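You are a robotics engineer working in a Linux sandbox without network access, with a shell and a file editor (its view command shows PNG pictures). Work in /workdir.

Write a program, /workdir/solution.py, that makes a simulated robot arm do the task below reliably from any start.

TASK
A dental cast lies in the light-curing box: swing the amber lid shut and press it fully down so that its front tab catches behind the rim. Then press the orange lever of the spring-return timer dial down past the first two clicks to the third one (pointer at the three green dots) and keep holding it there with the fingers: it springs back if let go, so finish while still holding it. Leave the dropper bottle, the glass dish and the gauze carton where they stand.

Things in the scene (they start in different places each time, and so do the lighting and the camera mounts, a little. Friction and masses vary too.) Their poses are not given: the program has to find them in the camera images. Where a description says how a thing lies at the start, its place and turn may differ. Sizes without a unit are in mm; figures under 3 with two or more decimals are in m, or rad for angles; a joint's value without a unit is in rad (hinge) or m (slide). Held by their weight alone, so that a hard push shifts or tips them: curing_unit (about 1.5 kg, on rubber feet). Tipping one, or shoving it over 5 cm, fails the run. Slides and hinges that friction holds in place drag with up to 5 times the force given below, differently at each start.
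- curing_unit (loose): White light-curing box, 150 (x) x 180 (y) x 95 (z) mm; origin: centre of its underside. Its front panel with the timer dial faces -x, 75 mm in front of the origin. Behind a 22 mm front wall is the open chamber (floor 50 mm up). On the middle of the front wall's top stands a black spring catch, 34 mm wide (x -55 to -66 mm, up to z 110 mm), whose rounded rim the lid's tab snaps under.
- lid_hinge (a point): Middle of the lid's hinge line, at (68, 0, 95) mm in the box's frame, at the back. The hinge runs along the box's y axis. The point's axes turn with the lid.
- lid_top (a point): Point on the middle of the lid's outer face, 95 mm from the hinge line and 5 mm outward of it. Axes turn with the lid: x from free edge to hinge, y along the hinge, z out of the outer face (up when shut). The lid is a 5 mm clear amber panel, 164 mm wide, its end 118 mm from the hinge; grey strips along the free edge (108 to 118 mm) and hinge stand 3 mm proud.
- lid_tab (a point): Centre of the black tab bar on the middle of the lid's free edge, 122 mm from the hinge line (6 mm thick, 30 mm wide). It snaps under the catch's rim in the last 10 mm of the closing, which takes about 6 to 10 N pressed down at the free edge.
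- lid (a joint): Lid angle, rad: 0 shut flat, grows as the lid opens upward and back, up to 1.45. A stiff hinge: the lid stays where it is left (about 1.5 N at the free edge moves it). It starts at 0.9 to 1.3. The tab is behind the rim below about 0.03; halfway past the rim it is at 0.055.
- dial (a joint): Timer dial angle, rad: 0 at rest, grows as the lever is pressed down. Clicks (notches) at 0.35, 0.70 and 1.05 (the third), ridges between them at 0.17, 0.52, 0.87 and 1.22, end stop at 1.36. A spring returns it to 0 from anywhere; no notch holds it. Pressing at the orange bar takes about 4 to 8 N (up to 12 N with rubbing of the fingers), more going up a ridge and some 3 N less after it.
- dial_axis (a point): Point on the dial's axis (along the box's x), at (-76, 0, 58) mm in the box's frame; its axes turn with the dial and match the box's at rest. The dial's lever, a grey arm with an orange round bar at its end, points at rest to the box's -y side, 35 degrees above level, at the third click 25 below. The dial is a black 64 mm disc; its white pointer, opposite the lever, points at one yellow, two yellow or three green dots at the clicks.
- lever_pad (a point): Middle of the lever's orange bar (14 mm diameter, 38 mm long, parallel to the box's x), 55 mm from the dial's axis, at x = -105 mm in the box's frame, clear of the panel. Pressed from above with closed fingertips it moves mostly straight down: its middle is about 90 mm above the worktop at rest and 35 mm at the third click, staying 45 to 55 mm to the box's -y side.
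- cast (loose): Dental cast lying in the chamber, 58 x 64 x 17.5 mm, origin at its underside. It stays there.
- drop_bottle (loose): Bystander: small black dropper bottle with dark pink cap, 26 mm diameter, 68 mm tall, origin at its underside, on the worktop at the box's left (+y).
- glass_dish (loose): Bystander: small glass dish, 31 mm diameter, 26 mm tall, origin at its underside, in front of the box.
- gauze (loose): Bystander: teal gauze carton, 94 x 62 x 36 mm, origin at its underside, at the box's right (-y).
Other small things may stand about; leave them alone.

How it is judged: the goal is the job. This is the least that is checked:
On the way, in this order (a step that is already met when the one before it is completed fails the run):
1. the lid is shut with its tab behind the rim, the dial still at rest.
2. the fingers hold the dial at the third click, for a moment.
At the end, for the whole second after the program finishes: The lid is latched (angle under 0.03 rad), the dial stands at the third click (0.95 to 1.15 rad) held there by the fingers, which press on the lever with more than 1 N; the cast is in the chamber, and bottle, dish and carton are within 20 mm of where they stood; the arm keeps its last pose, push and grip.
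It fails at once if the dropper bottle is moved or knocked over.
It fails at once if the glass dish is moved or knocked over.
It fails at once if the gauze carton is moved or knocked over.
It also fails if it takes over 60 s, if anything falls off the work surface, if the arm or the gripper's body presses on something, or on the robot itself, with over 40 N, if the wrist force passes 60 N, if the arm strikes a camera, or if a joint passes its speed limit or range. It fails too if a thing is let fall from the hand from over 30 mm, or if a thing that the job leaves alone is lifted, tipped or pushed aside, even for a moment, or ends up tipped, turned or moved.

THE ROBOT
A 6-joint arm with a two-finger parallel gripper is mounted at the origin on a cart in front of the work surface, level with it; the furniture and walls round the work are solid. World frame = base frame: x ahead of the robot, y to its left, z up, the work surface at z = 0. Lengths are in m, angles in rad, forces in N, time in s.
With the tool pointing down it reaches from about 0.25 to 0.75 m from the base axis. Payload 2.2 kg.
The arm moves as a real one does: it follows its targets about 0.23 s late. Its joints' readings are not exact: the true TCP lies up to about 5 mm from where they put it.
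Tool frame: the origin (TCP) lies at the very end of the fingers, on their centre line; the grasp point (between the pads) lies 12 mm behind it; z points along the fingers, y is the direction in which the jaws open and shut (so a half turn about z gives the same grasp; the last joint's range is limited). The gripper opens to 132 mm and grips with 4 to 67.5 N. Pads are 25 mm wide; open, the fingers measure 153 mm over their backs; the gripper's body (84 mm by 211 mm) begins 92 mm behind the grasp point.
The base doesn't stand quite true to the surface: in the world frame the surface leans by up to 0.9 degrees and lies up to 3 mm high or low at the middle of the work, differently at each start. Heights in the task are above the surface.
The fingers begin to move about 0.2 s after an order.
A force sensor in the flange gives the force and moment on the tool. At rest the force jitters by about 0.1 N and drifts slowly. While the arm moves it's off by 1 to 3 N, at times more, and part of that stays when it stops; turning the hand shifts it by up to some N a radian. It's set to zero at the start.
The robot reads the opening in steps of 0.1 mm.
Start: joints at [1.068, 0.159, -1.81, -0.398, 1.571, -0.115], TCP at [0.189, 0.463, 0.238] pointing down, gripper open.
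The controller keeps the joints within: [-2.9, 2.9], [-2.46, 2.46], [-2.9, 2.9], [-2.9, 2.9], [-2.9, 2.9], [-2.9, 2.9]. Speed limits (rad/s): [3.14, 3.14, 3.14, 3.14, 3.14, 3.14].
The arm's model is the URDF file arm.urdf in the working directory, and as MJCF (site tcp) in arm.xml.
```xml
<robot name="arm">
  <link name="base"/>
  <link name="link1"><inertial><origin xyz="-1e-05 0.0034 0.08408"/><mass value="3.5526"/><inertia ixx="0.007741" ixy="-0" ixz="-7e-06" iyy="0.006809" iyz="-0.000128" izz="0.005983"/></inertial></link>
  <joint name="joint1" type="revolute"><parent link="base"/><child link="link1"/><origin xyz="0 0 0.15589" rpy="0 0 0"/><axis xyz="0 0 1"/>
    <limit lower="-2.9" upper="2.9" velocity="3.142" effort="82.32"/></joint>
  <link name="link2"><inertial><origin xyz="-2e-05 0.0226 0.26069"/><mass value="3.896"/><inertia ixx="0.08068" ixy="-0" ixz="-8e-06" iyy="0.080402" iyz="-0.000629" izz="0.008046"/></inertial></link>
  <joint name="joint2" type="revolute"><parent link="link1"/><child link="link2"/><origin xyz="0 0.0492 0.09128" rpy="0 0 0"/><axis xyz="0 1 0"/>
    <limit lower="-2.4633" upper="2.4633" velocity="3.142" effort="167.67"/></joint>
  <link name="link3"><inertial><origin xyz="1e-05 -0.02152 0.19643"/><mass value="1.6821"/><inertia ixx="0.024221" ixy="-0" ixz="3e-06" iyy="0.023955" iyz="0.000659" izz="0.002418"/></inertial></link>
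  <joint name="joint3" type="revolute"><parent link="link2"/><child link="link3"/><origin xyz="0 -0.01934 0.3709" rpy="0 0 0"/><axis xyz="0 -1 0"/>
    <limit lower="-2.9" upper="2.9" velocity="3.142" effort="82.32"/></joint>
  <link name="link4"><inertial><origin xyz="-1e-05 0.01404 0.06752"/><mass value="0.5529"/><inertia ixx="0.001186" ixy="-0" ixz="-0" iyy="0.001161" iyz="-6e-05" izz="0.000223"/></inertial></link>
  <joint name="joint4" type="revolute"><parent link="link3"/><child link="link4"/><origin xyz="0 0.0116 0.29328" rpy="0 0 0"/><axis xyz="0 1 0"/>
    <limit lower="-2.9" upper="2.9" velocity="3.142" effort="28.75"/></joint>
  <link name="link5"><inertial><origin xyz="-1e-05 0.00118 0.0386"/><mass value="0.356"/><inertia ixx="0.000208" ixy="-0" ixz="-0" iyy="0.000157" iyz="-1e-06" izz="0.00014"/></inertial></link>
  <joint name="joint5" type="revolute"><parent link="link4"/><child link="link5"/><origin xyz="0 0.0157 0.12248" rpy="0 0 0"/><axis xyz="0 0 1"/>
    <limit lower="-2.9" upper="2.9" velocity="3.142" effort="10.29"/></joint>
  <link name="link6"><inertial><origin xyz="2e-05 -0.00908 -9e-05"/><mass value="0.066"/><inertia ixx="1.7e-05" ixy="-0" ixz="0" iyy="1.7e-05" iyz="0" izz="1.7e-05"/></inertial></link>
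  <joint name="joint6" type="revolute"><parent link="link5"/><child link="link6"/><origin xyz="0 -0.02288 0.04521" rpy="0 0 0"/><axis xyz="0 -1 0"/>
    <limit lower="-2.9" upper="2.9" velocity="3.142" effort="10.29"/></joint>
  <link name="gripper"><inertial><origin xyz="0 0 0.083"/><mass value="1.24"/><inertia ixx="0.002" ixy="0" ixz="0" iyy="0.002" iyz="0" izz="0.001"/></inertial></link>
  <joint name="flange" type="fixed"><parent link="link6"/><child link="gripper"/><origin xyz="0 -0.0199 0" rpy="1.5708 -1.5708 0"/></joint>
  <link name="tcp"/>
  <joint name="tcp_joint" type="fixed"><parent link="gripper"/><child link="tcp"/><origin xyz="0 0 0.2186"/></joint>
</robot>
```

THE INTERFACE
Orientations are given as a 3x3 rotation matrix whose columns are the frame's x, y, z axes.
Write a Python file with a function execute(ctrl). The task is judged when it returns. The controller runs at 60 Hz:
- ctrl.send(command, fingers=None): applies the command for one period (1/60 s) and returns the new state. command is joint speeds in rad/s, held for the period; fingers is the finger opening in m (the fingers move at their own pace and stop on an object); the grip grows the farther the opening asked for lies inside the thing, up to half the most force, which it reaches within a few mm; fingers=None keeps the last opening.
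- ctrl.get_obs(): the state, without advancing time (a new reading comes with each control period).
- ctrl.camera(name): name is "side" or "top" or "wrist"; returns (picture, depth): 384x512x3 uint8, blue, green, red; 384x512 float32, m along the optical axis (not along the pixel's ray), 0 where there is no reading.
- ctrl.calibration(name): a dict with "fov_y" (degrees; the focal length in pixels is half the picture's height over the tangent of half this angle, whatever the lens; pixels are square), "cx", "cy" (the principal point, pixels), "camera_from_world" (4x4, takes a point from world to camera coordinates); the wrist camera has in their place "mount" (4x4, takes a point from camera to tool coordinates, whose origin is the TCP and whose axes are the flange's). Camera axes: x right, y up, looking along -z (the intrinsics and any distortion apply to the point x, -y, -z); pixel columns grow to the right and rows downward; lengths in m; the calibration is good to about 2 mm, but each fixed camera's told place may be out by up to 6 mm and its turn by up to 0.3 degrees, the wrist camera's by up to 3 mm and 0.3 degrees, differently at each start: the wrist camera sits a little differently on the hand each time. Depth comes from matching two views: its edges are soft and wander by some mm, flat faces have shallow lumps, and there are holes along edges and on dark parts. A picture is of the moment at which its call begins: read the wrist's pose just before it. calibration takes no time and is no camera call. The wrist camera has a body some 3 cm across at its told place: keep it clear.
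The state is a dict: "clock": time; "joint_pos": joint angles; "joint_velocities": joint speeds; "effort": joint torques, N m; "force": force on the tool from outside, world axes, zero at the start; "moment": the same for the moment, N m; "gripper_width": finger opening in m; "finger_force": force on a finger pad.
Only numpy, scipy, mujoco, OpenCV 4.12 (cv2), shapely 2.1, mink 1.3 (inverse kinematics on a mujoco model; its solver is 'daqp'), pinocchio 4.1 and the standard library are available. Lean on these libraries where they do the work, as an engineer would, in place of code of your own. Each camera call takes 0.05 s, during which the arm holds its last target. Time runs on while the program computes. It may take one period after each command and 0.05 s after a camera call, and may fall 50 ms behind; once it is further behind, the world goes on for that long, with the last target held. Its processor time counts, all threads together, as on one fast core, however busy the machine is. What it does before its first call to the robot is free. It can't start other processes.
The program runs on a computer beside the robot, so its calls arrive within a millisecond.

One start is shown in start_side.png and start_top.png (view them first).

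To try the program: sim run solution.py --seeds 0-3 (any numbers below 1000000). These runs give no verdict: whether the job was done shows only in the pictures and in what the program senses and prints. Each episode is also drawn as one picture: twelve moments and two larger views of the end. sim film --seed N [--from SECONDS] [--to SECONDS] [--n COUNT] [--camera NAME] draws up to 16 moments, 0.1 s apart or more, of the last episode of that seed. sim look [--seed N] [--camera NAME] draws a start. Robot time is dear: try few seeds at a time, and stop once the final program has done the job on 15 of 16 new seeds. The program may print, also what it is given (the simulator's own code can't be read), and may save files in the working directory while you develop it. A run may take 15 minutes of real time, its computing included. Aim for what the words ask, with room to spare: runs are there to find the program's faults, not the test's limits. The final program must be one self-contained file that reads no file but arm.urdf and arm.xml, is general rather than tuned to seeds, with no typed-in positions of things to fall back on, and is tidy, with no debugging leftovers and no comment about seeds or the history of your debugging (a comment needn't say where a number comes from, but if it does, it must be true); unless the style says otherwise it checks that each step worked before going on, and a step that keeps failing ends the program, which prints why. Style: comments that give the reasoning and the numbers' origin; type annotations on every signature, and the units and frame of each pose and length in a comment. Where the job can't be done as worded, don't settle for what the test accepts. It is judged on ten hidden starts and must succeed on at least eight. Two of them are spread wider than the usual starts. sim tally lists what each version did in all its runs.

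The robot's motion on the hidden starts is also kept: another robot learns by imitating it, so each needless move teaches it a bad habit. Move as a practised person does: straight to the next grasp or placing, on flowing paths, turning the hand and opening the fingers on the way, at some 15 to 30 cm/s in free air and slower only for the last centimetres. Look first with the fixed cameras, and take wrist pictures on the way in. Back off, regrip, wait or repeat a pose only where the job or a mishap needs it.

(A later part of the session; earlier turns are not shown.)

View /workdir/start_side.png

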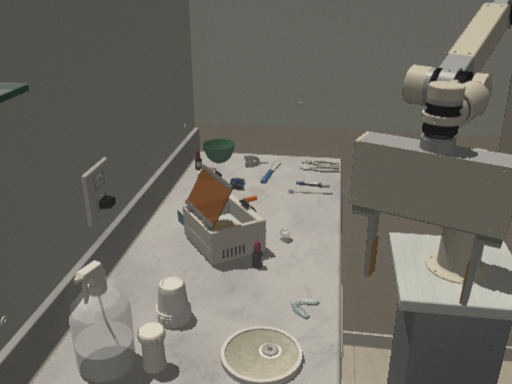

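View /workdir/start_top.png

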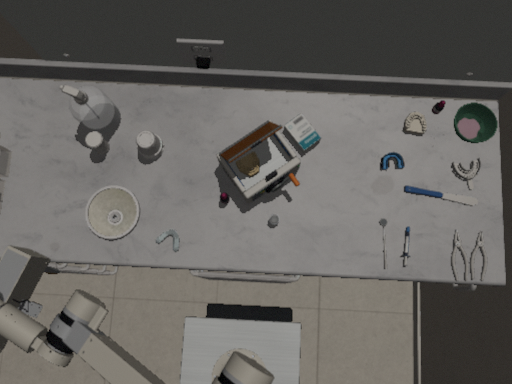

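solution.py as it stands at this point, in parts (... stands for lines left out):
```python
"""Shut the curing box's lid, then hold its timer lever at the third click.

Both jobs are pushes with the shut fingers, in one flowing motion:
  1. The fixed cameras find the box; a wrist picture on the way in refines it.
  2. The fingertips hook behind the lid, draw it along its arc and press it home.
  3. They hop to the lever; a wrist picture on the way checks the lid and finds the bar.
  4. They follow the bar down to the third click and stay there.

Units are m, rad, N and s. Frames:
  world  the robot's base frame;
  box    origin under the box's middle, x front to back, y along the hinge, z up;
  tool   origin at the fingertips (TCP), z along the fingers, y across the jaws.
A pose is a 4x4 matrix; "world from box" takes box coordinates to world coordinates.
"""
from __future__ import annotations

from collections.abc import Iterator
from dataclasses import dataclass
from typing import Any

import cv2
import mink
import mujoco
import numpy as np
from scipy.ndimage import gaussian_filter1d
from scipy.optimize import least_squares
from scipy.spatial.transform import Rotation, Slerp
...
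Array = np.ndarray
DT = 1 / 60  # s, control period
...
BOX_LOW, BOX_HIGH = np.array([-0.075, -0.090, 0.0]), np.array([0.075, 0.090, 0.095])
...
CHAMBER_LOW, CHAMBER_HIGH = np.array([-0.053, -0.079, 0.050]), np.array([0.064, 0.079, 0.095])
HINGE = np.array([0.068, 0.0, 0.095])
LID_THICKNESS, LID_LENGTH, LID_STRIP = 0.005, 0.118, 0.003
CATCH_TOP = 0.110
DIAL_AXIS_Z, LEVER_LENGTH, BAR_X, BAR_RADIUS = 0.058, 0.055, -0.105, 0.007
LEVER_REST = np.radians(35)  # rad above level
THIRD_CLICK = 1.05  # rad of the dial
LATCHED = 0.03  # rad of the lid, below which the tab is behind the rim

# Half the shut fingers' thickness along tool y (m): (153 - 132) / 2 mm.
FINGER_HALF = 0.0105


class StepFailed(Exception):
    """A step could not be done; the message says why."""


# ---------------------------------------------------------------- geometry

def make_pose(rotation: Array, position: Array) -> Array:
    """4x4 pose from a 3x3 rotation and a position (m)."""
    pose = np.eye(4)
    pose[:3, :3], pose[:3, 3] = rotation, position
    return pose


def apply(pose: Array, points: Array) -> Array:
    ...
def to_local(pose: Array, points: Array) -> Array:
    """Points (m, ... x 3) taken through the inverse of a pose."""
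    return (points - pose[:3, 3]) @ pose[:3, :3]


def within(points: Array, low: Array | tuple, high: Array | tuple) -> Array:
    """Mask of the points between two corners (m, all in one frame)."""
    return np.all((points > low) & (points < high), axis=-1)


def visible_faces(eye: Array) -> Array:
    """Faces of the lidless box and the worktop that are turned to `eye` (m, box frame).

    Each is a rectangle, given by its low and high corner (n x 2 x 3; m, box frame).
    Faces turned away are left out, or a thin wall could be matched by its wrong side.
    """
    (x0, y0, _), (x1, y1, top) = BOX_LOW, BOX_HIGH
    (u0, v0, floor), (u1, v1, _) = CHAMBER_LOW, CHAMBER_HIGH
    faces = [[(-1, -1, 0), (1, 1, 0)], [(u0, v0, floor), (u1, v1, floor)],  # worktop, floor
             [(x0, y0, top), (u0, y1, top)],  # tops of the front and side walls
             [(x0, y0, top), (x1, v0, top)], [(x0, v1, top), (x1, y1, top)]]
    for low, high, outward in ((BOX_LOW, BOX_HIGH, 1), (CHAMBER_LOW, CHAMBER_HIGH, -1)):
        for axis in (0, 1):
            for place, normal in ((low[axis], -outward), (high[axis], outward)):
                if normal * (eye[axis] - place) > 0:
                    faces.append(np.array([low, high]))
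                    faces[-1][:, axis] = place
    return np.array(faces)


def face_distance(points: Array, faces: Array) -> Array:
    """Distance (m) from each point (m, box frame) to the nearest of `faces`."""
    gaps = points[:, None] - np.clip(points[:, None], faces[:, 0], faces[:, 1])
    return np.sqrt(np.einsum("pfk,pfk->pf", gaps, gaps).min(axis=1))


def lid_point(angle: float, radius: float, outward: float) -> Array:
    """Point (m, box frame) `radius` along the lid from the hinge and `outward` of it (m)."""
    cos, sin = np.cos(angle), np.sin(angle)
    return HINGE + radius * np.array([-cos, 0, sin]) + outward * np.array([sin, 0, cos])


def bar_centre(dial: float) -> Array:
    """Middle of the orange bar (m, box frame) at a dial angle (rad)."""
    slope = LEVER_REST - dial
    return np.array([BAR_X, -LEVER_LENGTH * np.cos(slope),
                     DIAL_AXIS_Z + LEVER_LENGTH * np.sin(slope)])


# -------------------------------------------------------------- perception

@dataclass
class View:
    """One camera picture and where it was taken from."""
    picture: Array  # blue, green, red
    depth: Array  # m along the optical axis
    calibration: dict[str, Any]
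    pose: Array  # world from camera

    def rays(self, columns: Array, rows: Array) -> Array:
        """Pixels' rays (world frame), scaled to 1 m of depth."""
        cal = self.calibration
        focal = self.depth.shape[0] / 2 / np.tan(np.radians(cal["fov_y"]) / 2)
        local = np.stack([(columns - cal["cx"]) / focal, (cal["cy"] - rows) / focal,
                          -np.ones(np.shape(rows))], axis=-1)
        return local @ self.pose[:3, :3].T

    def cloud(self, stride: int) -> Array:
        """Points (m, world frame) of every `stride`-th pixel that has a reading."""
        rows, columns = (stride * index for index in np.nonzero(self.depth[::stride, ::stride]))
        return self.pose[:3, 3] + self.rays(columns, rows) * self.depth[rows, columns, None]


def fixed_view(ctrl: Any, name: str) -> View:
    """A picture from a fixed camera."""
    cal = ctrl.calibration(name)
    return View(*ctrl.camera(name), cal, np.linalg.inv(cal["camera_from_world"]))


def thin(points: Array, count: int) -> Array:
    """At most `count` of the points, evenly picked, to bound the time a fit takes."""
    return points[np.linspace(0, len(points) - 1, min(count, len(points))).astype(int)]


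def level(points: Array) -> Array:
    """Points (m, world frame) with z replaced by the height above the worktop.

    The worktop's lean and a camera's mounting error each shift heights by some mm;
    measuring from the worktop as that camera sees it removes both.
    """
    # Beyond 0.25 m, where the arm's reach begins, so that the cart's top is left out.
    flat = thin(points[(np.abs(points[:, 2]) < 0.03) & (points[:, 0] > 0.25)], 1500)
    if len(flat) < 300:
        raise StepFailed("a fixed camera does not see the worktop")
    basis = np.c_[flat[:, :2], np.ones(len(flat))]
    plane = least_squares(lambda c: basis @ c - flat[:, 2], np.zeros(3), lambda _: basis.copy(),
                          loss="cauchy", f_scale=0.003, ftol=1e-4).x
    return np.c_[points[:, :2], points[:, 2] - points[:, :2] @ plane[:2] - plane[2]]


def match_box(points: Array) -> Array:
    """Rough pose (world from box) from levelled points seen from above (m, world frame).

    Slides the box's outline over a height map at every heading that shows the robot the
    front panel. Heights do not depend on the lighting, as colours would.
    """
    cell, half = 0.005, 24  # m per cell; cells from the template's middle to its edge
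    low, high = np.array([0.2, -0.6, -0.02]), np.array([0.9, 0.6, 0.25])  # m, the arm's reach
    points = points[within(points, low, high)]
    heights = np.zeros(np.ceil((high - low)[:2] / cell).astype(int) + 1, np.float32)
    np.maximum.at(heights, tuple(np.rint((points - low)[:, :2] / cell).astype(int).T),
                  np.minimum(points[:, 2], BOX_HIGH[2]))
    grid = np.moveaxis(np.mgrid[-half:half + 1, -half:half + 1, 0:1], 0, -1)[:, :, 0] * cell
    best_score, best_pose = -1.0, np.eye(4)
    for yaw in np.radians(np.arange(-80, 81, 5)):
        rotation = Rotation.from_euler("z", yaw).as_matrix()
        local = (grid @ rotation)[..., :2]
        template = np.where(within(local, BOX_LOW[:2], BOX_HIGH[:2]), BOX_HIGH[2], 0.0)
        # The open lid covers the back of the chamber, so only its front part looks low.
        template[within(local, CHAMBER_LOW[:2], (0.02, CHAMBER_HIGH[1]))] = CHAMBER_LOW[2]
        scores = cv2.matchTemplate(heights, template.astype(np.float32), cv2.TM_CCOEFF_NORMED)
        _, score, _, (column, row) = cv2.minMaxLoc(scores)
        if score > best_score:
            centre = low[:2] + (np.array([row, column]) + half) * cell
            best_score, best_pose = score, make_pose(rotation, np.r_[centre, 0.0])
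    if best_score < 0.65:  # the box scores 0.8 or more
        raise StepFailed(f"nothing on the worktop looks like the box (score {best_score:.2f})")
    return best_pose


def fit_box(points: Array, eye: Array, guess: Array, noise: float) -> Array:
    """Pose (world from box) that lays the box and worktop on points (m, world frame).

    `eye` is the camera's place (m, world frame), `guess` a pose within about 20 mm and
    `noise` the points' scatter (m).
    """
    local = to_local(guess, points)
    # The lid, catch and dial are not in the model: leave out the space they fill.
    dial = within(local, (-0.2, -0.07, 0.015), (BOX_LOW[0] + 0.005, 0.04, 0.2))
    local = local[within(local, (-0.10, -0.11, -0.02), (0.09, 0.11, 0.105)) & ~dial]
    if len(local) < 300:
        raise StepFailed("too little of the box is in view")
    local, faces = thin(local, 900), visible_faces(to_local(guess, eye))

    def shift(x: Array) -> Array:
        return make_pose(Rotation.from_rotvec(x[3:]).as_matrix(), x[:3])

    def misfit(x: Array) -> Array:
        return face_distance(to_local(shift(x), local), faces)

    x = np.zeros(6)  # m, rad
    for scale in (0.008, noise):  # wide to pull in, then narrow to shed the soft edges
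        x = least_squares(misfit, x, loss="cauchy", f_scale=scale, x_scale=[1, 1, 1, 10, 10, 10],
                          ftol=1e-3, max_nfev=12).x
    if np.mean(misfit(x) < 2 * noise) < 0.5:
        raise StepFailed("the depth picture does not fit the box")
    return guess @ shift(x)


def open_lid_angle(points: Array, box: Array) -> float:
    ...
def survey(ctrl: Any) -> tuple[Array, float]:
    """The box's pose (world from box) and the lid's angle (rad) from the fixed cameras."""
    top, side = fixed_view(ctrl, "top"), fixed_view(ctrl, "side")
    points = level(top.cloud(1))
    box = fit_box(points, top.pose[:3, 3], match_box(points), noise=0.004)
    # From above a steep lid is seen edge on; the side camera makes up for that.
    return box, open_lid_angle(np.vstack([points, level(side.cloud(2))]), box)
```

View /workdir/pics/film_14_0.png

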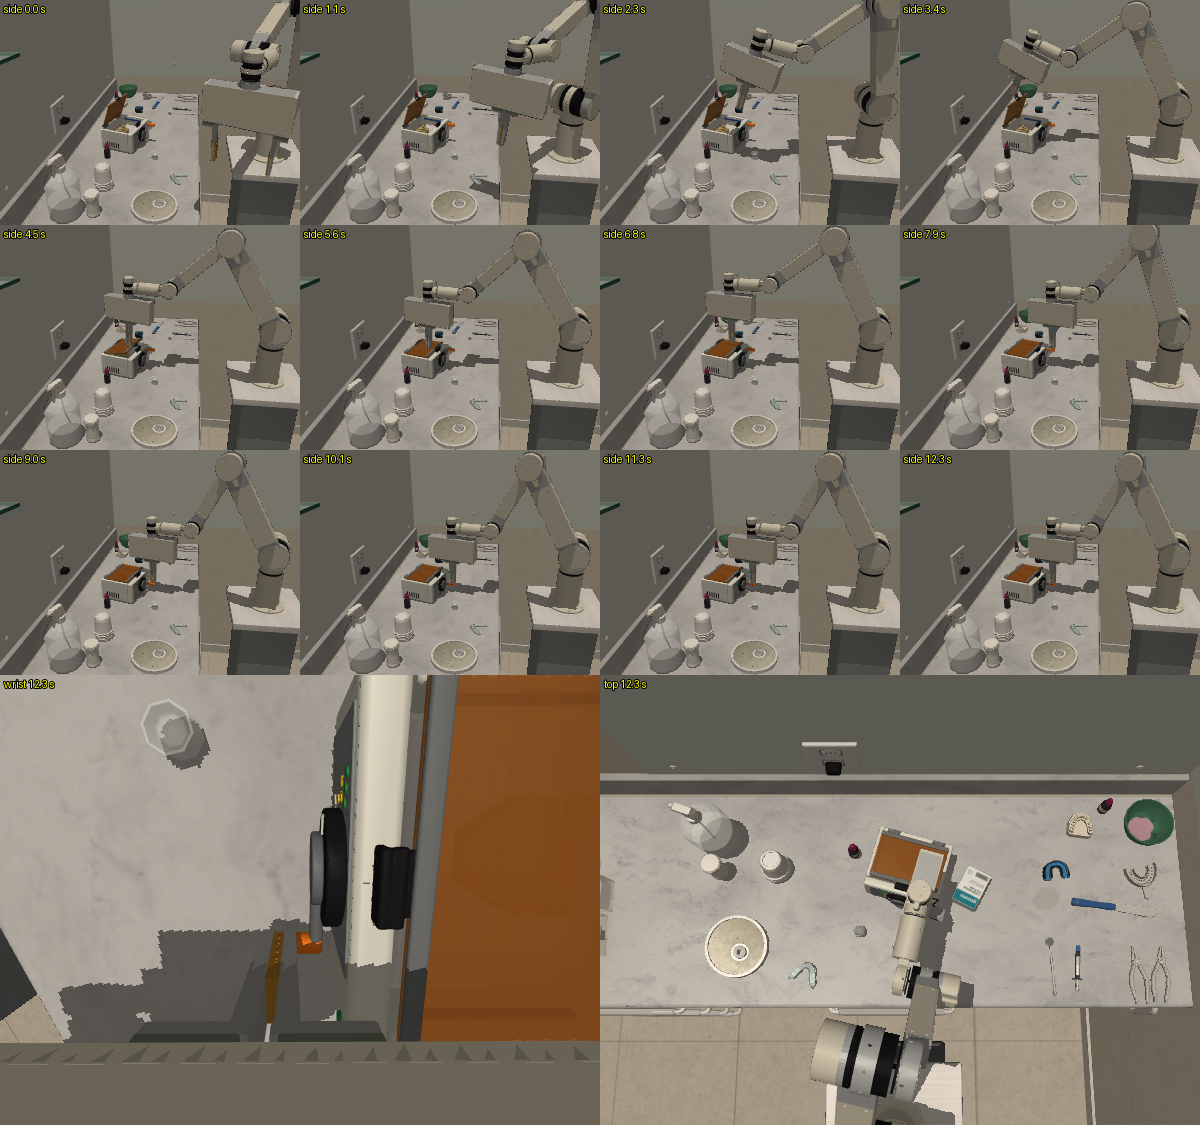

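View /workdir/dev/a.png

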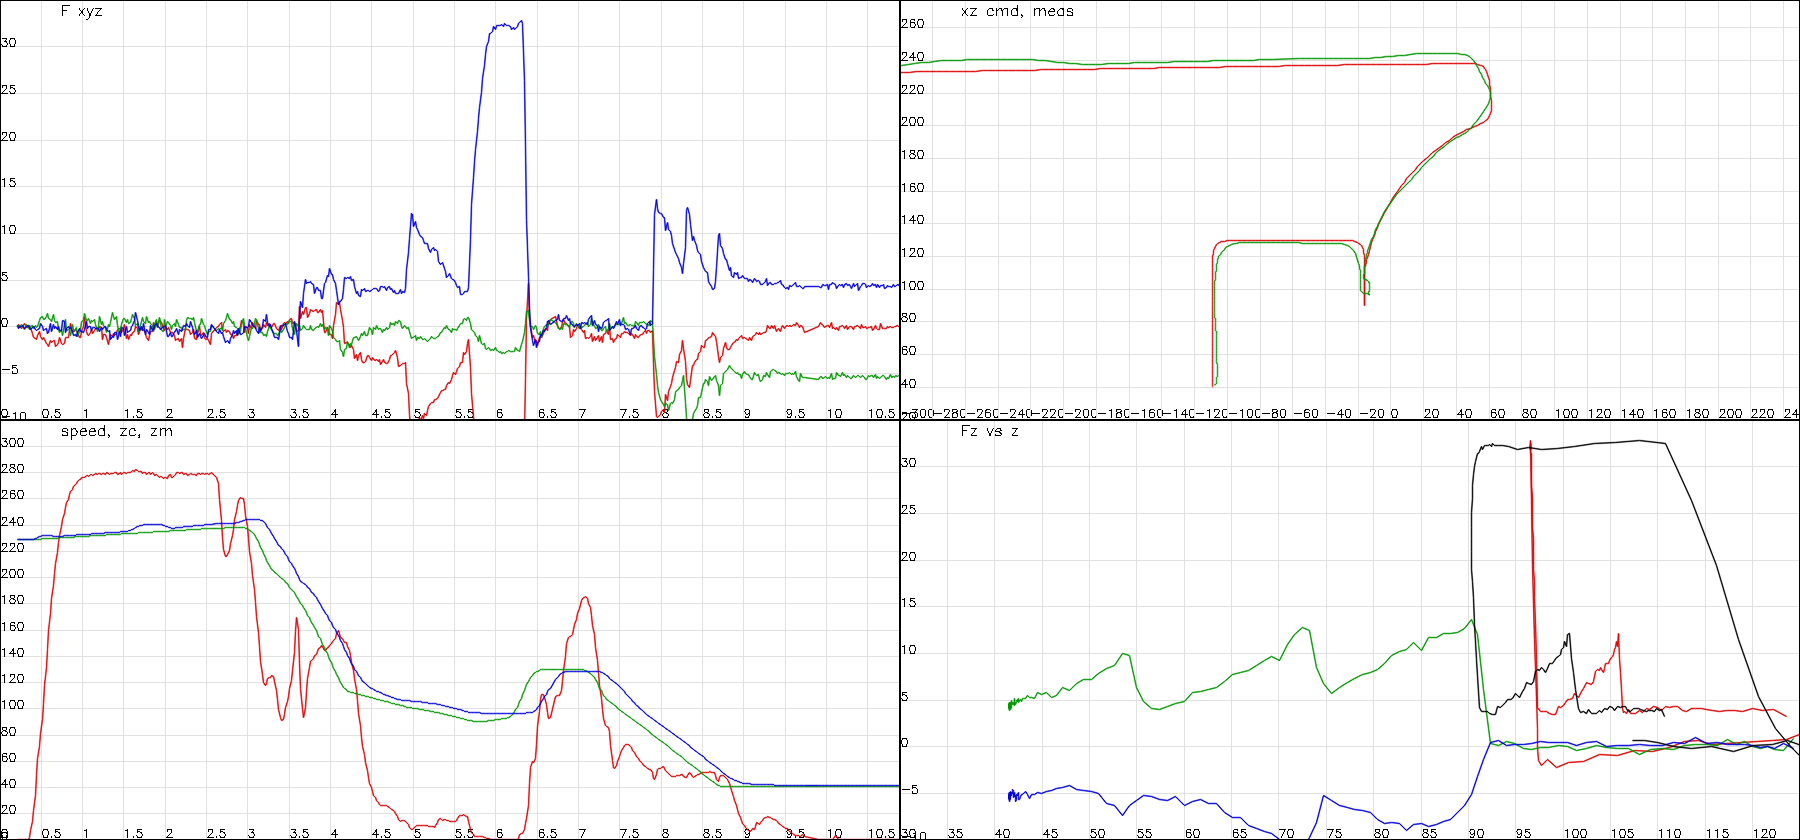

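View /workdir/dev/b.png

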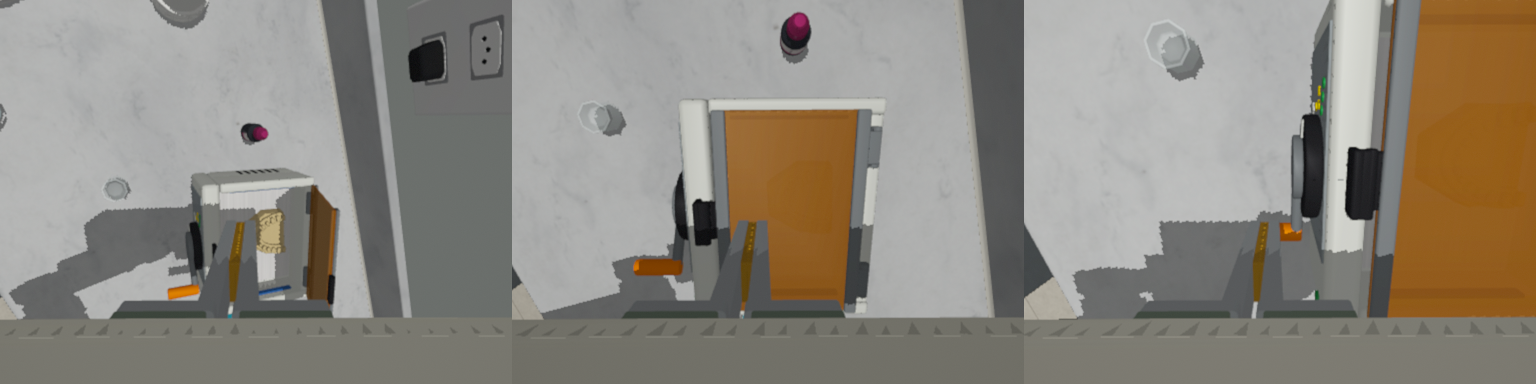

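```bash
cd /workdir; cat > solution.py <<'E'
"""Shut the curing box's lid, then hold its timer lever at the third click.

Both jobs are pushes with the shut fingers, in one flowing motion:
  1. The fixed cameras find the box; a wrist picture on the way in refines it.
  2. The fingertips hook behind the lid, draw it along its arc and press it home.
  3. They hop to the lever; a wrist picture on the way checks the lid and finds the bar.
  4. They follow the bar down to the third click, measured from where they met it, and stay.

Units are m, rad, N and s. Frames:
  world  the robot's base frame;
  box    origin under the box's middle, x front to back, y along the hinge, z up;
  tool   origin at the fingertips (TCP), z along the fingers, y across the jaws.
A pose is a 4x4 matrix; "world from box" takes box coordinates to world coordinates.
"""
from __future__ import annotations

from dataclasses import dataclass
from typing import Any

import cv2
import mink
import mujoco
import numpy as np
from scipy.ndimage import gaussian_filter1d
from scipy.optimize import least_squares
from scipy.spatial.transform import Rotation, Slerp

cv2.setNumThreads(1)  # the time of all threads is charged, so more of them gain nothing

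Array = np.ndarray
DT = 1 / 60  # s, control period
TRIES = 3  # of each step, before the program gives up

# The box (m, box frame), from the task's text unless noted.
BOX_LOW, BOX_HIGH = np.array([-0.075, -0.090, 0.0]), np.array([0.075, 0.090, 0.095])
# The side and back walls are 11 mm thick in wrist depth pictures.
CHAMBER_LOW, CHAMBER_HIGH = np.array([-0.053, -0.079, 0.050]), np.array([0.064, 0.079, 0.095])
HINGE = np.array([0.068, 0.0, 0.095])
LID_THICKNESS, LID_LENGTH, LID_STRIP = 0.005, 0.118, 0.003
CATCH_TOP = 0.110
DIAL_AXIS_Z, LEVER_LENGTH, BAR_X, BAR_RADIUS = 0.058, 0.055, -0.105, 0.007
LEVER_REST = np.radians(35)  # rad above level
THIRD_CLICK = 1.05  # rad of the dial
LID_WIDEST = 1.3  # rad, the most the lid stands open at the start
LATCHED = 0.03  # rad of the lid, below which the tab is behind the rim

FINGER_HALF = 0.0105  # m, half the shut fingers' thickness along tool y: (153 - 132) / 2 mm

# Motion.
FREE_SPEED, SWING_SPEED, LEVER_SPEED, PRESS_SPEED = 0.28, 0.15, 0.05, 0.022  # m/s
ACCELERATION = 0.8  # m/s^2, along the path and across it
ROUNDING = 0.007  # m of path over which corners are smoothed; cuts a square one by 4 mm
# The hand's body reaches 105 mm toward the wall behind the box. Leaning the hand back by
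# this much (rad) while it is behind the lid takes 50 mm off that.
HOOK_TILT = 0.4
# The tab meets the catch 10 mm (0.08 rad) before the end; the slow press starts at this lid
# angle (rad), 5 mm earlier, to allow for the error of the camera's heights.
SWING_END = 0.13
HOP_HEIGHT = CATCH_TOP + 0.017  # m, box frame: the fingertips' height between lid and lever

# Forces (N). The catch (10 N) and the hinge (5 x 1.5 N) need at most 17.5 N at the free
# edge, which is 21.5 N where the fingers press. More than that means the lid is home.
HOME_FORCE = 23.0
BLOCKED_FORCE = 42.0  # well above any push of the job, well below the wrist's limit of 60 N


class StepFailed(Exception):
    """A step could not be done; the message says why."""


# ---------------------------------------------------------------- geometry

def make_pose(rotation: Array, position: Array) -> Array:
    """4x4 pose from a 3x3 rotation and a position (m)."""
    pose = np.eye(4)
    pose[:3, :3], pose[:3, 3] = rotation, position
    return pose


def shifted(pose: Array, shift: Array | tuple) -> Array:
    """A pose moved by `shift` (m, in the pose's own frame)."""
    return pose @ make_pose(np.eye(3), np.asarray(shift))


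def to_local(pose: Array, points: Array) -> Array:
    """Points (m, ... x 3) taken through the inverse of a pose."""
    return (points - pose[:3, 3]) @ pose[:3, :3]


def within(points: Array, low: Array | tuple, high: Array | tuple) -> Array:
    """Mask of the points between two corners (m, all in one frame)."""
    return np.all((points > low) & (points < high), axis=-1)


def visible_faces(eye: Array) -> Array:
    """Faces of the lidless box and the worktop that are turned to `eye` (m, box frame).

    Each is a rectangle, given by its low and high corner (n x 2 x 3; m, box frame).
    Faces turned away are left out, or a thin wall could be matched by its wrong side.
    """
    (x0, y0, _), (x1, y1, top) = BOX_LOW, BOX_HIGH
    (u0, v0, floor), (u1, v1, _) = CHAMBER_LOW, CHAMBER_HIGH
    faces = [[(-1, -1, 0), (1, 1, 0)], [(u0, v0, floor), (u1, v1, floor)],  # worktop, floor
             [(x0, y0, top), (u0, y1, top)],  # tops of the front and side walls
             [(x0, y0, top), (x1, v0, top)], [(x0, v1, top), (x1, y1, top)]]
    for low, high, outward in ((BOX_LOW, BOX_HIGH, 1), (CHAMBER_LOW, CHAMBER_HIGH, -1)):
        for axis in (0, 1):
            for place, normal in ((low[axis], -outward), (high[axis], outward)):
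                if normal * (eye[axis] - place) > 0:
                    faces.append(np.array([low, high]))
                    faces[-1][:, axis] = place
    return np.array(faces)


def face_distance(points: Array, faces: Array) -> Array:
    """Distance (m) from each point (m, box frame) to the nearest of `faces`."""
    gaps = points[:, None] - np.clip(points[:, None], faces[:, 0], faces[:, 1])
    return np.sqrt(np.einsum("pfk,pfk->pf", gaps, gaps).min(axis=1))


def lid_point(angle: float, radius: float, outward: float) -> Array:
    """Point (m, box frame) `radius` along the lid from the hinge and `outward` of it (m)."""
    cos, sin = np.cos(angle), np.sin(angle)
    return HINGE + radius * np.array([-cos, 0, sin]) + outward * np.array([sin, 0, cos])


def bar_centre(dial: float) -> Array:
    """Middle of the orange bar (m, box frame) at a dial angle (rad)."""
    slope = LEVER_REST - dial
    return np.array([BAR_X, -LEVER_LENGTH * np.cos(slope),
                     DIAL_AXIS_Z + LEVER_LENGTH * np.sin(slope)])


def dial_angle(height: float) -> float:
    """Dial angle (rad) at which the bar's top is at `height` (m, box frame)."""
    sine = (height - BAR_RADIUS - DIAL_AXIS_Z) / LEVER_LENGTH
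    return float(LEVER_REST - np.arcsin(np.clip(sine, -1, 1)))


# -------------------------------------------------------------- perception

@dataclass
class View:
    """One camera picture and where it was taken from."""
    picture: Array  # blue, green, red
    depth: Array  # m along the optical axis
    calibration: dict[str, Any]
    pose: Array  # world from camera

    def rays(self, columns: Array, rows: Array) -> Array:
        """Pixels' rays (world frame), scaled to 1 m of depth."""
        cal = self.calibration
        focal = self.depth.shape[0] / 2 / np.tan(np.radians(cal["fov_y"]) / 2)
        local = np.stack([(columns - cal["cx"]) / focal, (cal["cy"] - rows) / focal,
                          -np.ones(np.shape(rows))], axis=-1)
        return local @ self.pose[:3, :3].T

    def cloud(self, stride: int) -> Array:
        """Points (m, world frame) of every `stride`-th pixel that has a reading."""
        rows, columns = (stride * index for index in np.nonzero(self.depth[::stride, ::stride]))
        return self.pose[:3, 3] + self.rays(columns, rows) * self.depth[rows, columns, None]


def fixed_view(ctrl: Any, name: str) -> View:
    """A picture from a fixed camera."""
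    cal = ctrl.calibration(name)
    return View(*ctrl.camera(name), cal, np.linalg.inv(cal["camera_from_world"]))


def thin(points: Array, count: int) -> Array:
    """At most `count` of the points, evenly picked, to bound the time a fit takes."""
    return points[np.linspace(0, len(points) - 1, min(count, len(points))).astype(int)]


def level(points: Array) -> Array:
    """Points (m, world frame) with z replaced by the height above the worktop.

    The worktop's lean and a camera's mounting error each shift heights by some mm;
    measuring from the worktop as that camera sees it removes both.
    """
    # Beyond 0.25 m, where the arm's reach begins, so that the cart's top is left out.
    flat = thin(points[(np.abs(points[:, 2]) < 0.03) & (points[:, 0] > 0.25)], 1500)
    if len(flat) < 300:
        raise StepFailed("a fixed camera does not see the worktop")
    basis = np.c_[flat[:, :2], np.ones(len(flat))]
    plane = least_squares(lambda c: basis @ c - flat[:, 2], np.zeros(3),
                          loss="cauchy", f_scale=0.003, ftol=1e-4).x
    return np.c_[points[:, :2], points[:, 2] - points[:, :2] @ plane[:2] - plane[2]]


def match_box(points: Array) -> Array:
    """Rough pose (world from box) from levelled points seen from above (m, world frame).

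    Slides the box's outline over a height map at every heading that shows the robot the
    front panel. Heights do not depend on the lighting, as colours would.
    """
    cell, half = 0.005, 24  # m per cell; cells from the template's middle to its edge
    # All that the arm reaches, and a little more (m, world frame).
    low, high = np.array([0.2, -0.6, -0.02]), np.array([0.9, 0.6, 0.25])
    points = points[within(points, low, high)]
    heights = np.zeros(np.ceil((high - low)[:2] / cell).astype(int) + 1, np.float32)
    np.maximum.at(heights, tuple(np.rint((points - low)[:, :2] / cell).astype(int).T),
                  np.minimum(points[:, 2], BOX_HIGH[2]))
    grid = np.moveaxis(np.mgrid[-half:half + 1, -half:half + 1], 0, -1) * cell
    best_score, best_pose = -1.0, np.eye(4)
    for yaw in np.radians(np.arange(-80, 81, 5)):
        rotation = Rotation.from_euler("z", yaw).as_matrix()
        local = grid @ rotation[:2, :2]
        template = np.where(within(local, BOX_LOW[:2], BOX_HIGH[:2]), BOX_HIGH[2], 0.0)
        # The open lid covers the back of the chamber, so only its front part looks low.
        template[within(local, CHAMBER_LOW[:2], (0.02, CHAMBER_HIGH[1]))] = CHAMBER_LOW[2]
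        scores = cv2.matchTemplate(heights, template.astype(np.float32), cv2.TM_CCOEFF_NORMED)
        _, score, _, (column, row) = cv2.minMaxLoc(scores)
        if score > best_score:
            centre = low[:2] + (np.array([row, column]) + half) * cell
            best_score, best_pose = score, make_pose(rotation, np.r_[centre, 0.0])
    if best_score < 0.65:
        raise StepFailed(f"nothing on the worktop looks like the box (score {best_score:.2f})")
    return best_pose


def fit_box(points: Array, eye: Array, guess: Array, noise: float) -> Array:
    """Pose (world from box) that lays the box and worktop on points (m, world frame).

    `eye` is the camera's place (m, world frame), `guess` a pose within about 20 mm and
    `noise` the points' scatter (m).
    """
    local = to_local(guess, points)
    # The lid, catch and dial are not in the model: leave out the space they fill (m, box frame).
    dial = within(local, (-0.2, -0.07, 0.015), (BOX_LOW[0] + 0.005, 0.04, 0.2))
    local = local[within(local, (-0.10, -0.11, -0.02), (0.09, 0.11, 0.105)) & ~dial]
    if len(local) < 300:
        raise StepFailed("too little of the box is in view")
    local, faces = thin(local, 900), visible_faces(to_local(guess, eye))

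    def correction(x: Array) -> Array:
        return make_pose(Rotation.from_rotvec(x[3:]).as_matrix(), x[:3])

    def misfit(x: Array) -> Array:
        return face_distance(to_local(correction(x), local), faces)

    x = np.zeros(6)  # shift (m) and turn (rad) in the guess's frame
    for scale in (0.008, noise):  # m: wide to pull in, then narrow to shed the soft edges
        x = least_squares(misfit, x, loss="cauchy", f_scale=scale, x_scale=[1, 1, 1, 10, 10, 10],
                          ftol=1e-3, max_nfev=12).x
    if np.mean(misfit(x) < 2 * noise) < 0.5:
        raise StepFailed("the depth picture does not fit the box")
    return guess @ correction(x)


def lid_angle(points: Array, box: Array) -> float:
    """The lid's angle (rad) from points (m, world frame); `box` is world from box."""
    local = to_local(box, points)
    # Strips to the left and right of the middle, where the catch and the fingers are.
    local = local[(np.abs(local[:, 1]) > 0.03) & (np.abs(local[:, 1]) < 0.07)]
    ahead, above = HINGE[0] - local[:, 0], local[:, 2] - HINGE[2]
    radius = np.hypot(ahead, above)
    outer = (radius > 0.07) & (above > -0.005)  # near the hinge the angle hardly shows
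    raised = outer & (radius < LID_LENGTH + 0.005) & (above > 0.03)
    lowered = outer & (radius < 0.10) & ~raised  # short of the grey strip
    if max(raised.sum(), lowered.sum()) < 20:
        raise StepFailed("the lid is not in view")
    if raised.sum() > lowered.sum():
        # Either face may be the one in view, so take the points for the panel's middle.
        return float(np.median((np.arctan2(above, ahead) - LID_THICKNESS / 2 / radius)[raised]))
    # Near shut a mm counts. Measuring from the front wall's top in the same picture
    # cancels the camera's own error.
    wall = within(local, (-0.070, -1, 0.085), (-0.058, 1, 0.105))
    if wall.sum() < 20:
        raise StepFailed("the box's front wall is not in view")
    gaps = above[lowered] - np.median(above[wall]) - LID_THICKNESS
    return float(np.median(np.arctan2(gaps, ahead[lowered])))


def bar_shift(view: View, box: Array) -> Array | None:
    """How far (m, box frame) the resting bar is from where `box` (world from box) puts it.

    None if the whole bar is not in view.
    """
    hsv = cv2.cvtColor(view.picture, cv2.COLOR_BGR2HSV)
    orange = cv2.inRange(hsv, (5, 150, 50), (25, 255, 255))  # in light or shadow
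    count, labels, stats, _ = cv2.connectedComponentsWithStats(orange)
    rest, eye = bar_centre(0.0), to_local(box, view.pose[:3, 3])
    for label in range(1, count):
        if not 100 < stats[label, cv2.CC_STAT_AREA] < 3000:  # pixels; the lid is larger
            continue
        rows, columns = np.nonzero(labels == label)
        # The blob is cast onto the level of the bar's axis: colour edges are sharp,
        # depth edges are not.
        rays = view.rays(columns, rows) @ box[:3, :3]
        spots = eye + rays * ((rest[2] - eye[2]) / rays[:, 2:])
        low, high = np.percentile(spots, [2, 98], axis=0)
        shift = (low + high) / 2 - rest
        # The bar measures 38 x 14 mm; the amber finger pads have another shape and place.
        if within((high - low)[:2], (0.030, 0.010), (0.046, 0.020)) and np.linalg.norm(shift) < 0.04:
            return shift
    return None


# ------------------------------------------------------------------ motion

@dataclass
class Waypoint:
    """A corner of a path."""
    pose: Array  # world from tool
    speed: float  # m/s, the most on the leg that leads to it


def plan(start: Waypoint, waypoints: list[Waypoint], end_speed: float) -> list[Array]:
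    """One pose (world from tool) per period along a smooth path through the waypoints.

    The path begins at `start`, at its speed, and ends at `end_speed` (m/s), so that one
    move can flow into the next.
    """
    poses = np.array([start.pose] + [w.pose for w in waypoints])
    legs = np.maximum(np.linalg.norm(np.diff(poses[:, :3, 3], axis=0), axis=1), 1e-6)
    knots = np.r_[0, np.cumsum(legs)]
    spacing = 0.001  # m between samples
    along = np.linspace(0, knots[-1], int(knots[-1] / spacing) + 3)
    points = np.stack([np.interp(along, knots, poses[:, k, 3]) for k in range(3)], axis=1)
    # Round the corners; mirroring the path through its ends keeps those in place.
    pad = int(4 * ROUNDING / spacing)
    padded = np.pad(points, ((pad, pad), (0, 0)), "reflect", reflect_type="odd")
    points = gaussian_filter1d(padded, ROUNDING / spacing, axis=0)[pad:-pad]
    steps = np.linalg.norm(np.diff(points, axis=0), axis=1) + 1e-9
    length = np.r_[0, np.cumsum(steps)]
    bend = np.linalg.norm(np.gradient(np.gradient(points, length, axis=0), length, axis=0), axis=1)
    # Squared speeds: capped by the legs and the bends, then by speeding up and by braking.
    caps = np.array([w.speed for w in waypoints])[np.searchsorted(knots[1:-1], along)]
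    squared = np.minimum(caps ** 2, ACCELERATION / (bend + 1e-6))
    squared[0], squared[-1] = start.speed ** 2, end_speed ** 2
    gain = 2 * ACCELERATION * length
    squared = np.minimum.accumulate(squared - gain) + gain
    squared = np.minimum.accumulate((squared + gain)[::-1])[::-1] - gain
    speeds = np.sqrt(np.maximum(squared, 1e-8))
    times = np.r_[0, np.cumsum(2 * steps / (speeds[1:] + speeds[:-1]))]
    ticks = np.linspace(0, times[-1], max(1, round(times[-1] / DT)) + 1)[1:]
    rotations = Slerp(knots, Rotation.from_matrix(poses[:, :3, :3]))(np.interp(ticks, times, along))
    positions = np.stack([np.interp(ticks, times, points[:, k]) for k in range(3)], axis=1)
    return [make_pose(*pair) for pair in zip(rotations.as_matrix(), positions)]


class Arm:
    """The robot, steered by the pose of its shut fingertips."""

    def __init__(self, ctrl: Any) -> None:
        model = mujoco.MjModel.from_xml_path("arm.xml")
        self.ctrl = ctrl
        self.task = mink.FrameTask("tcp", "site", position_cost=1.0, orientation_cost=0.3)
        # 2 rad/s leaves room for overshoot below the joints' limit of 3.14 rad/s.
        self.limits = [mink.ConfigurationLimit(model), mink.VelocityLimit(
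            model, {model.joint(i).name: 2.0 for i in range(model.njnt)})]
        self.ordered, self.measured = mink.Configuration(model), mink.Configuration(model)
        self.ordered.update(ctrl.get_obs()["joint_pos"])
        self.target = self.pose()  # world from tool; the arm follows it about 0.23 s late
        self.speed = 0.0  # m/s of the target
        self.tips: list[Array] = []  # measured TCP (m, world frame), one per period
        self.readings: list[Array] = []  # force sensor (N, world frame), one per period
        self.zero = np.zeros(3)  # N, world frame: the reading with nothing touched

    def pose(self) -> Array:
        """The measured pose (world from tool)."""
        self.measured.update(self.ctrl.get_obs()["joint_pos"])
        return self.measured.get_transform_frame_to_world("tcp", "site").as_matrix()

    def force(self, periods: int = 1) -> Array:
        """Force on the tool (N, world frame), averaged over the last `periods`."""
        return np.mean(self.readings[-periods:], axis=0) - self.zero

    def tare(self) -> None:
        """Zero the force in free air: turning the hand shifts the reading by some N."""
        self.zero = self.zero + self.force(8)

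    def look(self) -> View:
        """A wrist picture."""
        cal = self.ctrl.calibration("wrist")
        pose = self.pose() @ cal["mount"]
        return View(*self.ctrl.camera("wrist"), cal, pose)

    def step(self, target: Array) -> None:
        """Steer to `target` (world from tool) for one period, with the fingers shut."""
        self.task.set_target(mink.SE3.from_matrix(target))
        rates = mink.solve_ik(self.ordered, [self.task], DT, "daqp", damping=1e-6, limits=self.limits)
        self.ordered.integrate_inplace(rates, DT)
        self.speed = float(np.linalg.norm(target[:3, 3] - self.target[:3, 3])) / DT
        self.target = target
        self.readings.append(np.array(self.ctrl.send(rates, 0.0)["force"]))
        self.tips.append(self.pose()[:3, 3])

    def follow(self, waypoints: list[Waypoint], end_speed: float = 0.0) -> None:
        """Flow through the waypoints, ending at `end_speed` (m/s); fails if blocked."""
        for target in plan(Waypoint(self.target, self.speed), waypoints, end_speed):
            self.step(target)
            if np.linalg.norm(self.force(2)) > BLOCKED_FORCE:
                raise StepFailed("the hand met something that does not give")

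    def hold(self, seconds: float) -> None:
        """Keep the target."""
        for _ in range(round(seconds / DT)):
            self.step(self.target)

    def rise(self, height: float) -> None:
        """After a mishap, go straight up to at least `height` (m, world frame) and stop."""
        above = self.pose()
        above[2, 3] = max(height, above[2, 3] + 0.01)
        for target in plan(Waypoint(self.target, 0.0), [Waypoint(above, SWING_SPEED)], 0.0):
            self.step(target)
        self.hold(0.3)


def hand_pose(box: Array, tip: Array | tuple, tilt: float = 0.0) -> Array:
    """Pose (world from tool) with the TCP at `tip` (m, box frame); `box` is world from box.

    The fingers point down, and toward the box's back by `tilt` (rad). Tool x lies along the
    hinge, which is near the hand's heading at the start and puts the wrist camera on the
    box's left, with both lid and lever in view.
    """
    cos, sin = np.cos(tilt), np.sin(tilt)
    return box @ make_pose(np.array([[0, cos, sin], [1, 0, 0], [0, sin, -cos]]), np.asarray(tip))


def edge_pose(box: Array, edge: Array, angle: float) -> Array:
    """Pose (world from tool) with the fingertips' front edge at `edge` (m, box frame).

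    The hand leans in step with the lid's `angle` (rad), so it is upright once that is shut.
    """
    tilt = HOOK_TILT * angle / LID_WIDEST
    return hand_pose(box, edge + FINGER_HALF * np.array([np.cos(tilt), 0, np.sin(tilt)]), tilt)


def over_lid_pose(box: Array, angle: float) -> Array:
    """Pose (world from tool) above and just behind the free edge of the lid at `angle` (rad)."""
    # The tab stands 7 mm beyond that edge, and the lagging arm cuts the corner (m, box frame).
    clearance = (0.016, 0.0, 0.026)
    return edge_pose(box, lid_point(angle, LID_LENGTH, LID_THICKNESS + LID_STRIP) + clearance, angle)


def on_lid_pose(box: Array, angle: float) -> Array:
    """Pose (world from tool) of the fingers against the outside of the lid at `angle` (rad)."""
    # Near the free edge, short of its strip. While the lid is steep the fingers slide 8 mm
    # toward the hinge: their friction then bears down on the box, which a level push against
    # a stiff hinge could tip.
    radius = 0.096 + 0.008 * (angle / LID_WIDEST) ** 3  # m from the hinge
    # Where the fingers lie nearly along the lid, their back meets the strip first.
    lean = np.pi / 2 - angle - HOOK_TILT * angle / LID_WIDEST  # rad between fingers and lid
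    outward = LID_THICKNESS + max(0.0, LID_STRIP - (LID_LENGTH - radius) * np.tan(lean))
    return edge_pose(box, lid_point(angle, radius, outward), angle)


def on_bar_pose(box: Array, dial: float) -> Array:
    """Pose (world from tool) of the fingertips on top of the bar at a dial angle (rad)."""
    # 5 mm toward the bar's free end keeps the fingers off the grey arm. The bar turns with the
    # dial; moving with its surface saves rubbing, and halfway down it is under their middle.
    roll = BAR_RADIUS * (THIRD_CLICK / 2 - dial)
    return hand_pose(box, bar_centre(dial) + (-0.005, roll, BAR_RADIUS))


# --------------------------------------------------------------------- job

def survey(ctrl: Any) -> tuple[Array, float]:
    """The box's pose (world from box) and the lid's angle (rad) from the fixed cameras."""
    for _ in range(TRIES):
        top, side = fixed_view(ctrl, "top"), fixed_view(ctrl, "side")
        try:
            points = level(top.cloud(1))
            box = fit_box(points, top.pose[:3, 3], match_box(points), noise=0.004)
            # From above a steep lid is seen edge on; the side camera makes up for that.
            return box, lid_angle(np.vstack([points, level(side.cloud(2))]), box)
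        except StepFailed as why:
            print(f"Fixed cameras: {why}.")
    raise StepFailed("the box was not found")


def approach(arm: Arm, box: Array, angle: float) -> tuple[Array, float]:
    """Head for the lid; returns `box` (world from box) and `angle` (rad) as seen on the way.

    The fixed cameras can be 10 mm out, the wrist camera only a few.
    """
    pose = over_lid_pose(box, angle)
    # 80 mm short of the lid the box is in view and there is still room to steer.
    back = arm.target[:3, 3] - pose[:3, 3]
    pose[:2, 3] += 0.08 * back[:2] / np.linalg.norm(back[:2])
    arm.follow([Waypoint(pose, FREE_SPEED)], FREE_SPEED)
    arm.tare()
    for _ in range(TRIES):
        view = arm.look()
        try:
            points = view.cloud(2)
            seen = fit_box(points, view.pose[:3, 3], box, noise=0.0015)
            return seen, lid_angle(points, seen)
        except StepFailed as why:
            print(f"Wrist camera: {why}.")
            arm.hold(0.4)  # the lagging arm comes nearer and to rest
    raise StepFailed("the wrist camera does not confirm the box")


def press_lid(arm: Arm, box: Array, home_force: float) -> None:
    """Press the lowered lid through the catch until it resists with `home_force` (N)."""
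    # Stop 18 mm under the shut lid (m, box frame): room for the arm's give and the height error.
    while to_local(box, arm.target[:3, 3])[2] > HINGE[2] + LID_THICKNESS - 0.018:
        force = arm.force() @ box[:3, :3]  # N, box frame
        if force[2] > home_force:
            return
        # The arm gives about 1 mm for 5 N and lags, so slow down as the force grows, and
        # yield sideways so as not to drag the box (m/s, box frame).
        velocity = np.r_[0.0005 * force[:2], -PRESS_SPEED * np.clip(1 - force[2] / 20, 0.2, 1)]
        target = arm.target.copy()
        target[:3, 3] += box[:3, :3] @ velocity * DT
        arm.step(target)
    raise StepFailed("the fingers found no lid under them")


def shut_lid(arm: Arm, box: Array, angle: float) -> View:
    """Latch the lid, open by `angle` (rad), and set off for the lever; `box` is world from box.

    Returns the wrist picture that shows the lid latched.
    """
    for attempt in range(TRIES):
        try:
            # The arc begins 0.12 rad (12 mm) behind the lid, so the fingers come down clear of it.
            arc = np.linspace(max(angle, SWING_END) + 0.12, SWING_END, 30)
            arm.follow([Waypoint(over_lid_pose(box, angle), FREE_SPEED)]
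                       + [Waypoint(on_lid_pose(box, a), SWING_SPEED) for a in arc], PRESS_SPEED)
            press_lid(arm, box, HOME_FORCE + 4 * attempt)
            # Up and toward the lever (m, box frame); the picture is taken with the lid let go.
            arm.follow([Waypoint(hand_pose(box, (-0.024, -0.003, HOP_HEIGHT)), FREE_SPEED),
                        Waypoint(hand_pose(box, (-0.050, -0.015, HOP_HEIGHT)), FREE_SPEED)], SWING_SPEED)
        except StepFailed as why:
            print(f"Lid: {why}.")
            arm.rise(box[2, 3] + HINGE[2] + LID_LENGTH + 0.03)
        view = arm.look()
        angle = lid_angle(view.cloud(2), box)
        if angle < LATCHED:
            return view
        print(f"Lid: still open by {angle:.3f} rad.")
    raise StepFailed("the lid does not latch")


def press_lever(arm: Arm, box: Array) -> float:
    """Press the lever to the third click and stay; returns the dial's angle (rad).

    `box` (world from box) need only be right sideways: the depth is counted from the
    height at which the fingers meet the bar.
    """
    rest = on_bar_pose(box, 0.0)
    rest_tip = to_local(box, rest[:3, 3])  # m, box frame
    arm.follow([Waypoint(hand_pose(box, (rest_tip[0] + 0.008, rest_tip[1] + 0.004, HOP_HEIGHT)), FREE_SPEED),
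                Waypoint(hand_pose(box, rest_tip + (0, 0, 0.012)), FREE_SPEED),
                Waypoint(rest, LEVER_SPEED)], LEVER_SPEED)
    arm.tare()  # the arm is still 12 mm behind its target, and so clear of the bar
    first = len(arm.tips)
    arm.follow([Waypoint(on_bar_pose(box, a), LEVER_SPEED) for a in np.linspace(0.1, 0.5, 5)], LEVER_SPEED)
    pushes = (np.array(arm.readings[first:]) - arm.zero)[:, 2]
    if pushes.max() < 3.0:  # N; the lever needs at least 4
        raise StepFailed("the fingers missed the lever")
    # The force rises to the first ridge's within a mm or two; half of that marks the touch.
    touch = first + int(np.argmax(pushes > pushes.max() / 2))
    error = to_local(box, arm.tips[touch])[2] - rest_tip[2]  # m, box frame
    if abs(error) > 0.010:
        raise StepFailed(f"the fingers met something {1000 * error:.0f} mm from the bar's height")
    box = shifted(box, (0, 0, error))
    # Aiming 0.02 rad (1 mm) further makes up for the arm's give under the spring.
    arm.follow([Waypoint(on_bar_pose(box, a), LEVER_SPEED) for a in np.linspace(0.7, THIRD_CLICK + 0.02, 5)])
    arm.hold(0.7)  # the arm catches up and settles
    dial, push = dial_angle(to_local(box, arm.tips[-1])[2]), arm.force(12)[2]
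    if push < 1.5:
        raise StepFailed("the lever slipped from under the fingers")
    if abs(dial - THIRD_CLICK) > 0.07:
        raise StepFailed(f"the dial stopped at {dial:.2f} rad")
    return dial


def hold_timer(arm: Arm, box: Array, view: View) -> float:
    """Find the bar in `view` and hold it at the third click; returns the dial's angle (rad).

    `box` is world from box, as seen before the lid was shut.
    """
    for _ in range(TRIES):
        # Shutting the lid may have nudged the box. If the bar is hidden, the box's pose will do:
        # a miss is felt.
        shift = bar_shift(view, box)
        try:
            return press_lever(arm, box if shift is None else shifted(box, shift))
        except StepFailed as why:
            print(f"Lever: {why}.")
        arm.rise(box[2, 3] + HOP_HEIGHT)
        # From over the catch (m, box frame) the fingers do not hide the bar.
        arm.follow([Waypoint(hand_pose(box, (-0.050, -0.015, HOP_HEIGHT)), FREE_SPEED)])
        arm.hold(0.3)
        view = arm.look()
    raise StepFailed("the lever could not be held at the third click")


def execute(ctrl: Any) -> None:
    """Do the job; if a step keeps failing, stop and say why."""
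    arm = Arm(ctrl)
    try:
        box, angle = approach(arm, *survey(ctrl))
        dial = hold_timer(arm, box, shut_lid(arm, box, angle))
        print(f"Lid latched; holding the dial at {dial:.2f} rad with {arm.force(12)[2]:.1f} N.")
    except StepFailed as why:
        print(f"Stopped: {why}.")
E
cat >> dev/wrap.txt <<'E'
_G={}
def _spy(name,show):
    f=globals()[name]
    def g(*a,**k):
        r=f(*a,**k);show(a,r);return r
    globals()[name]=g
def _yaw(b):return round(float(np.degrees(np.arctan2(b[1,0],b[0,0]))),1)
def _ap(a,r):
    a[0].ctrl.box=r[0];print('box',(r[0][:3,3]*1e3).round(1),_yaw(r[0]),'corr',(to_local(a[1],r[0][:3,3])*1e3).round(1),round(_yaw(r[0])-_yaw(a[1]),1))
_spy('approach',_ap)
_spy('lid_angle',lambda a,r:print('lid',round(r,3),end=' '))
_spy('bar_shift',lambda a,r:print('bar',None if r is None else (r*1e3).round(1),end=' '))
_spy('shifted',lambda a,r:print('touch',round(a[1][2]*1e3,1)) if a[1][0]==0 else None)
E
cat solution.py dev/wrap.txt > dev/try.py; sim run dev/try.py --seeds 0; python dev/plot.py 1
```

View /workdir/dev/a.png

```text
seed 0: ran (11.52 s, 0.09 s of it while the program computed)
  peaks (forces smoothed over 0.04 s; joint_speed as a share of its limit): {'wrist_N': 35.08, 'joint_speed': 0.2}
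  printed:
    lid 1.223 lid 1.209 box [605.  -41.    4.4] -16.5 corr [-8.3 -9.4  2.3] -1.9
    lid -0.0 bar [4.4 1.1 0. ] touch -4.5
    Lid latched; holding the dial at 1.03 rad with 7.2 N.
    log 1
seed 0 drawn, picture: /workdir/pics/film_15_0.png
1 run
```

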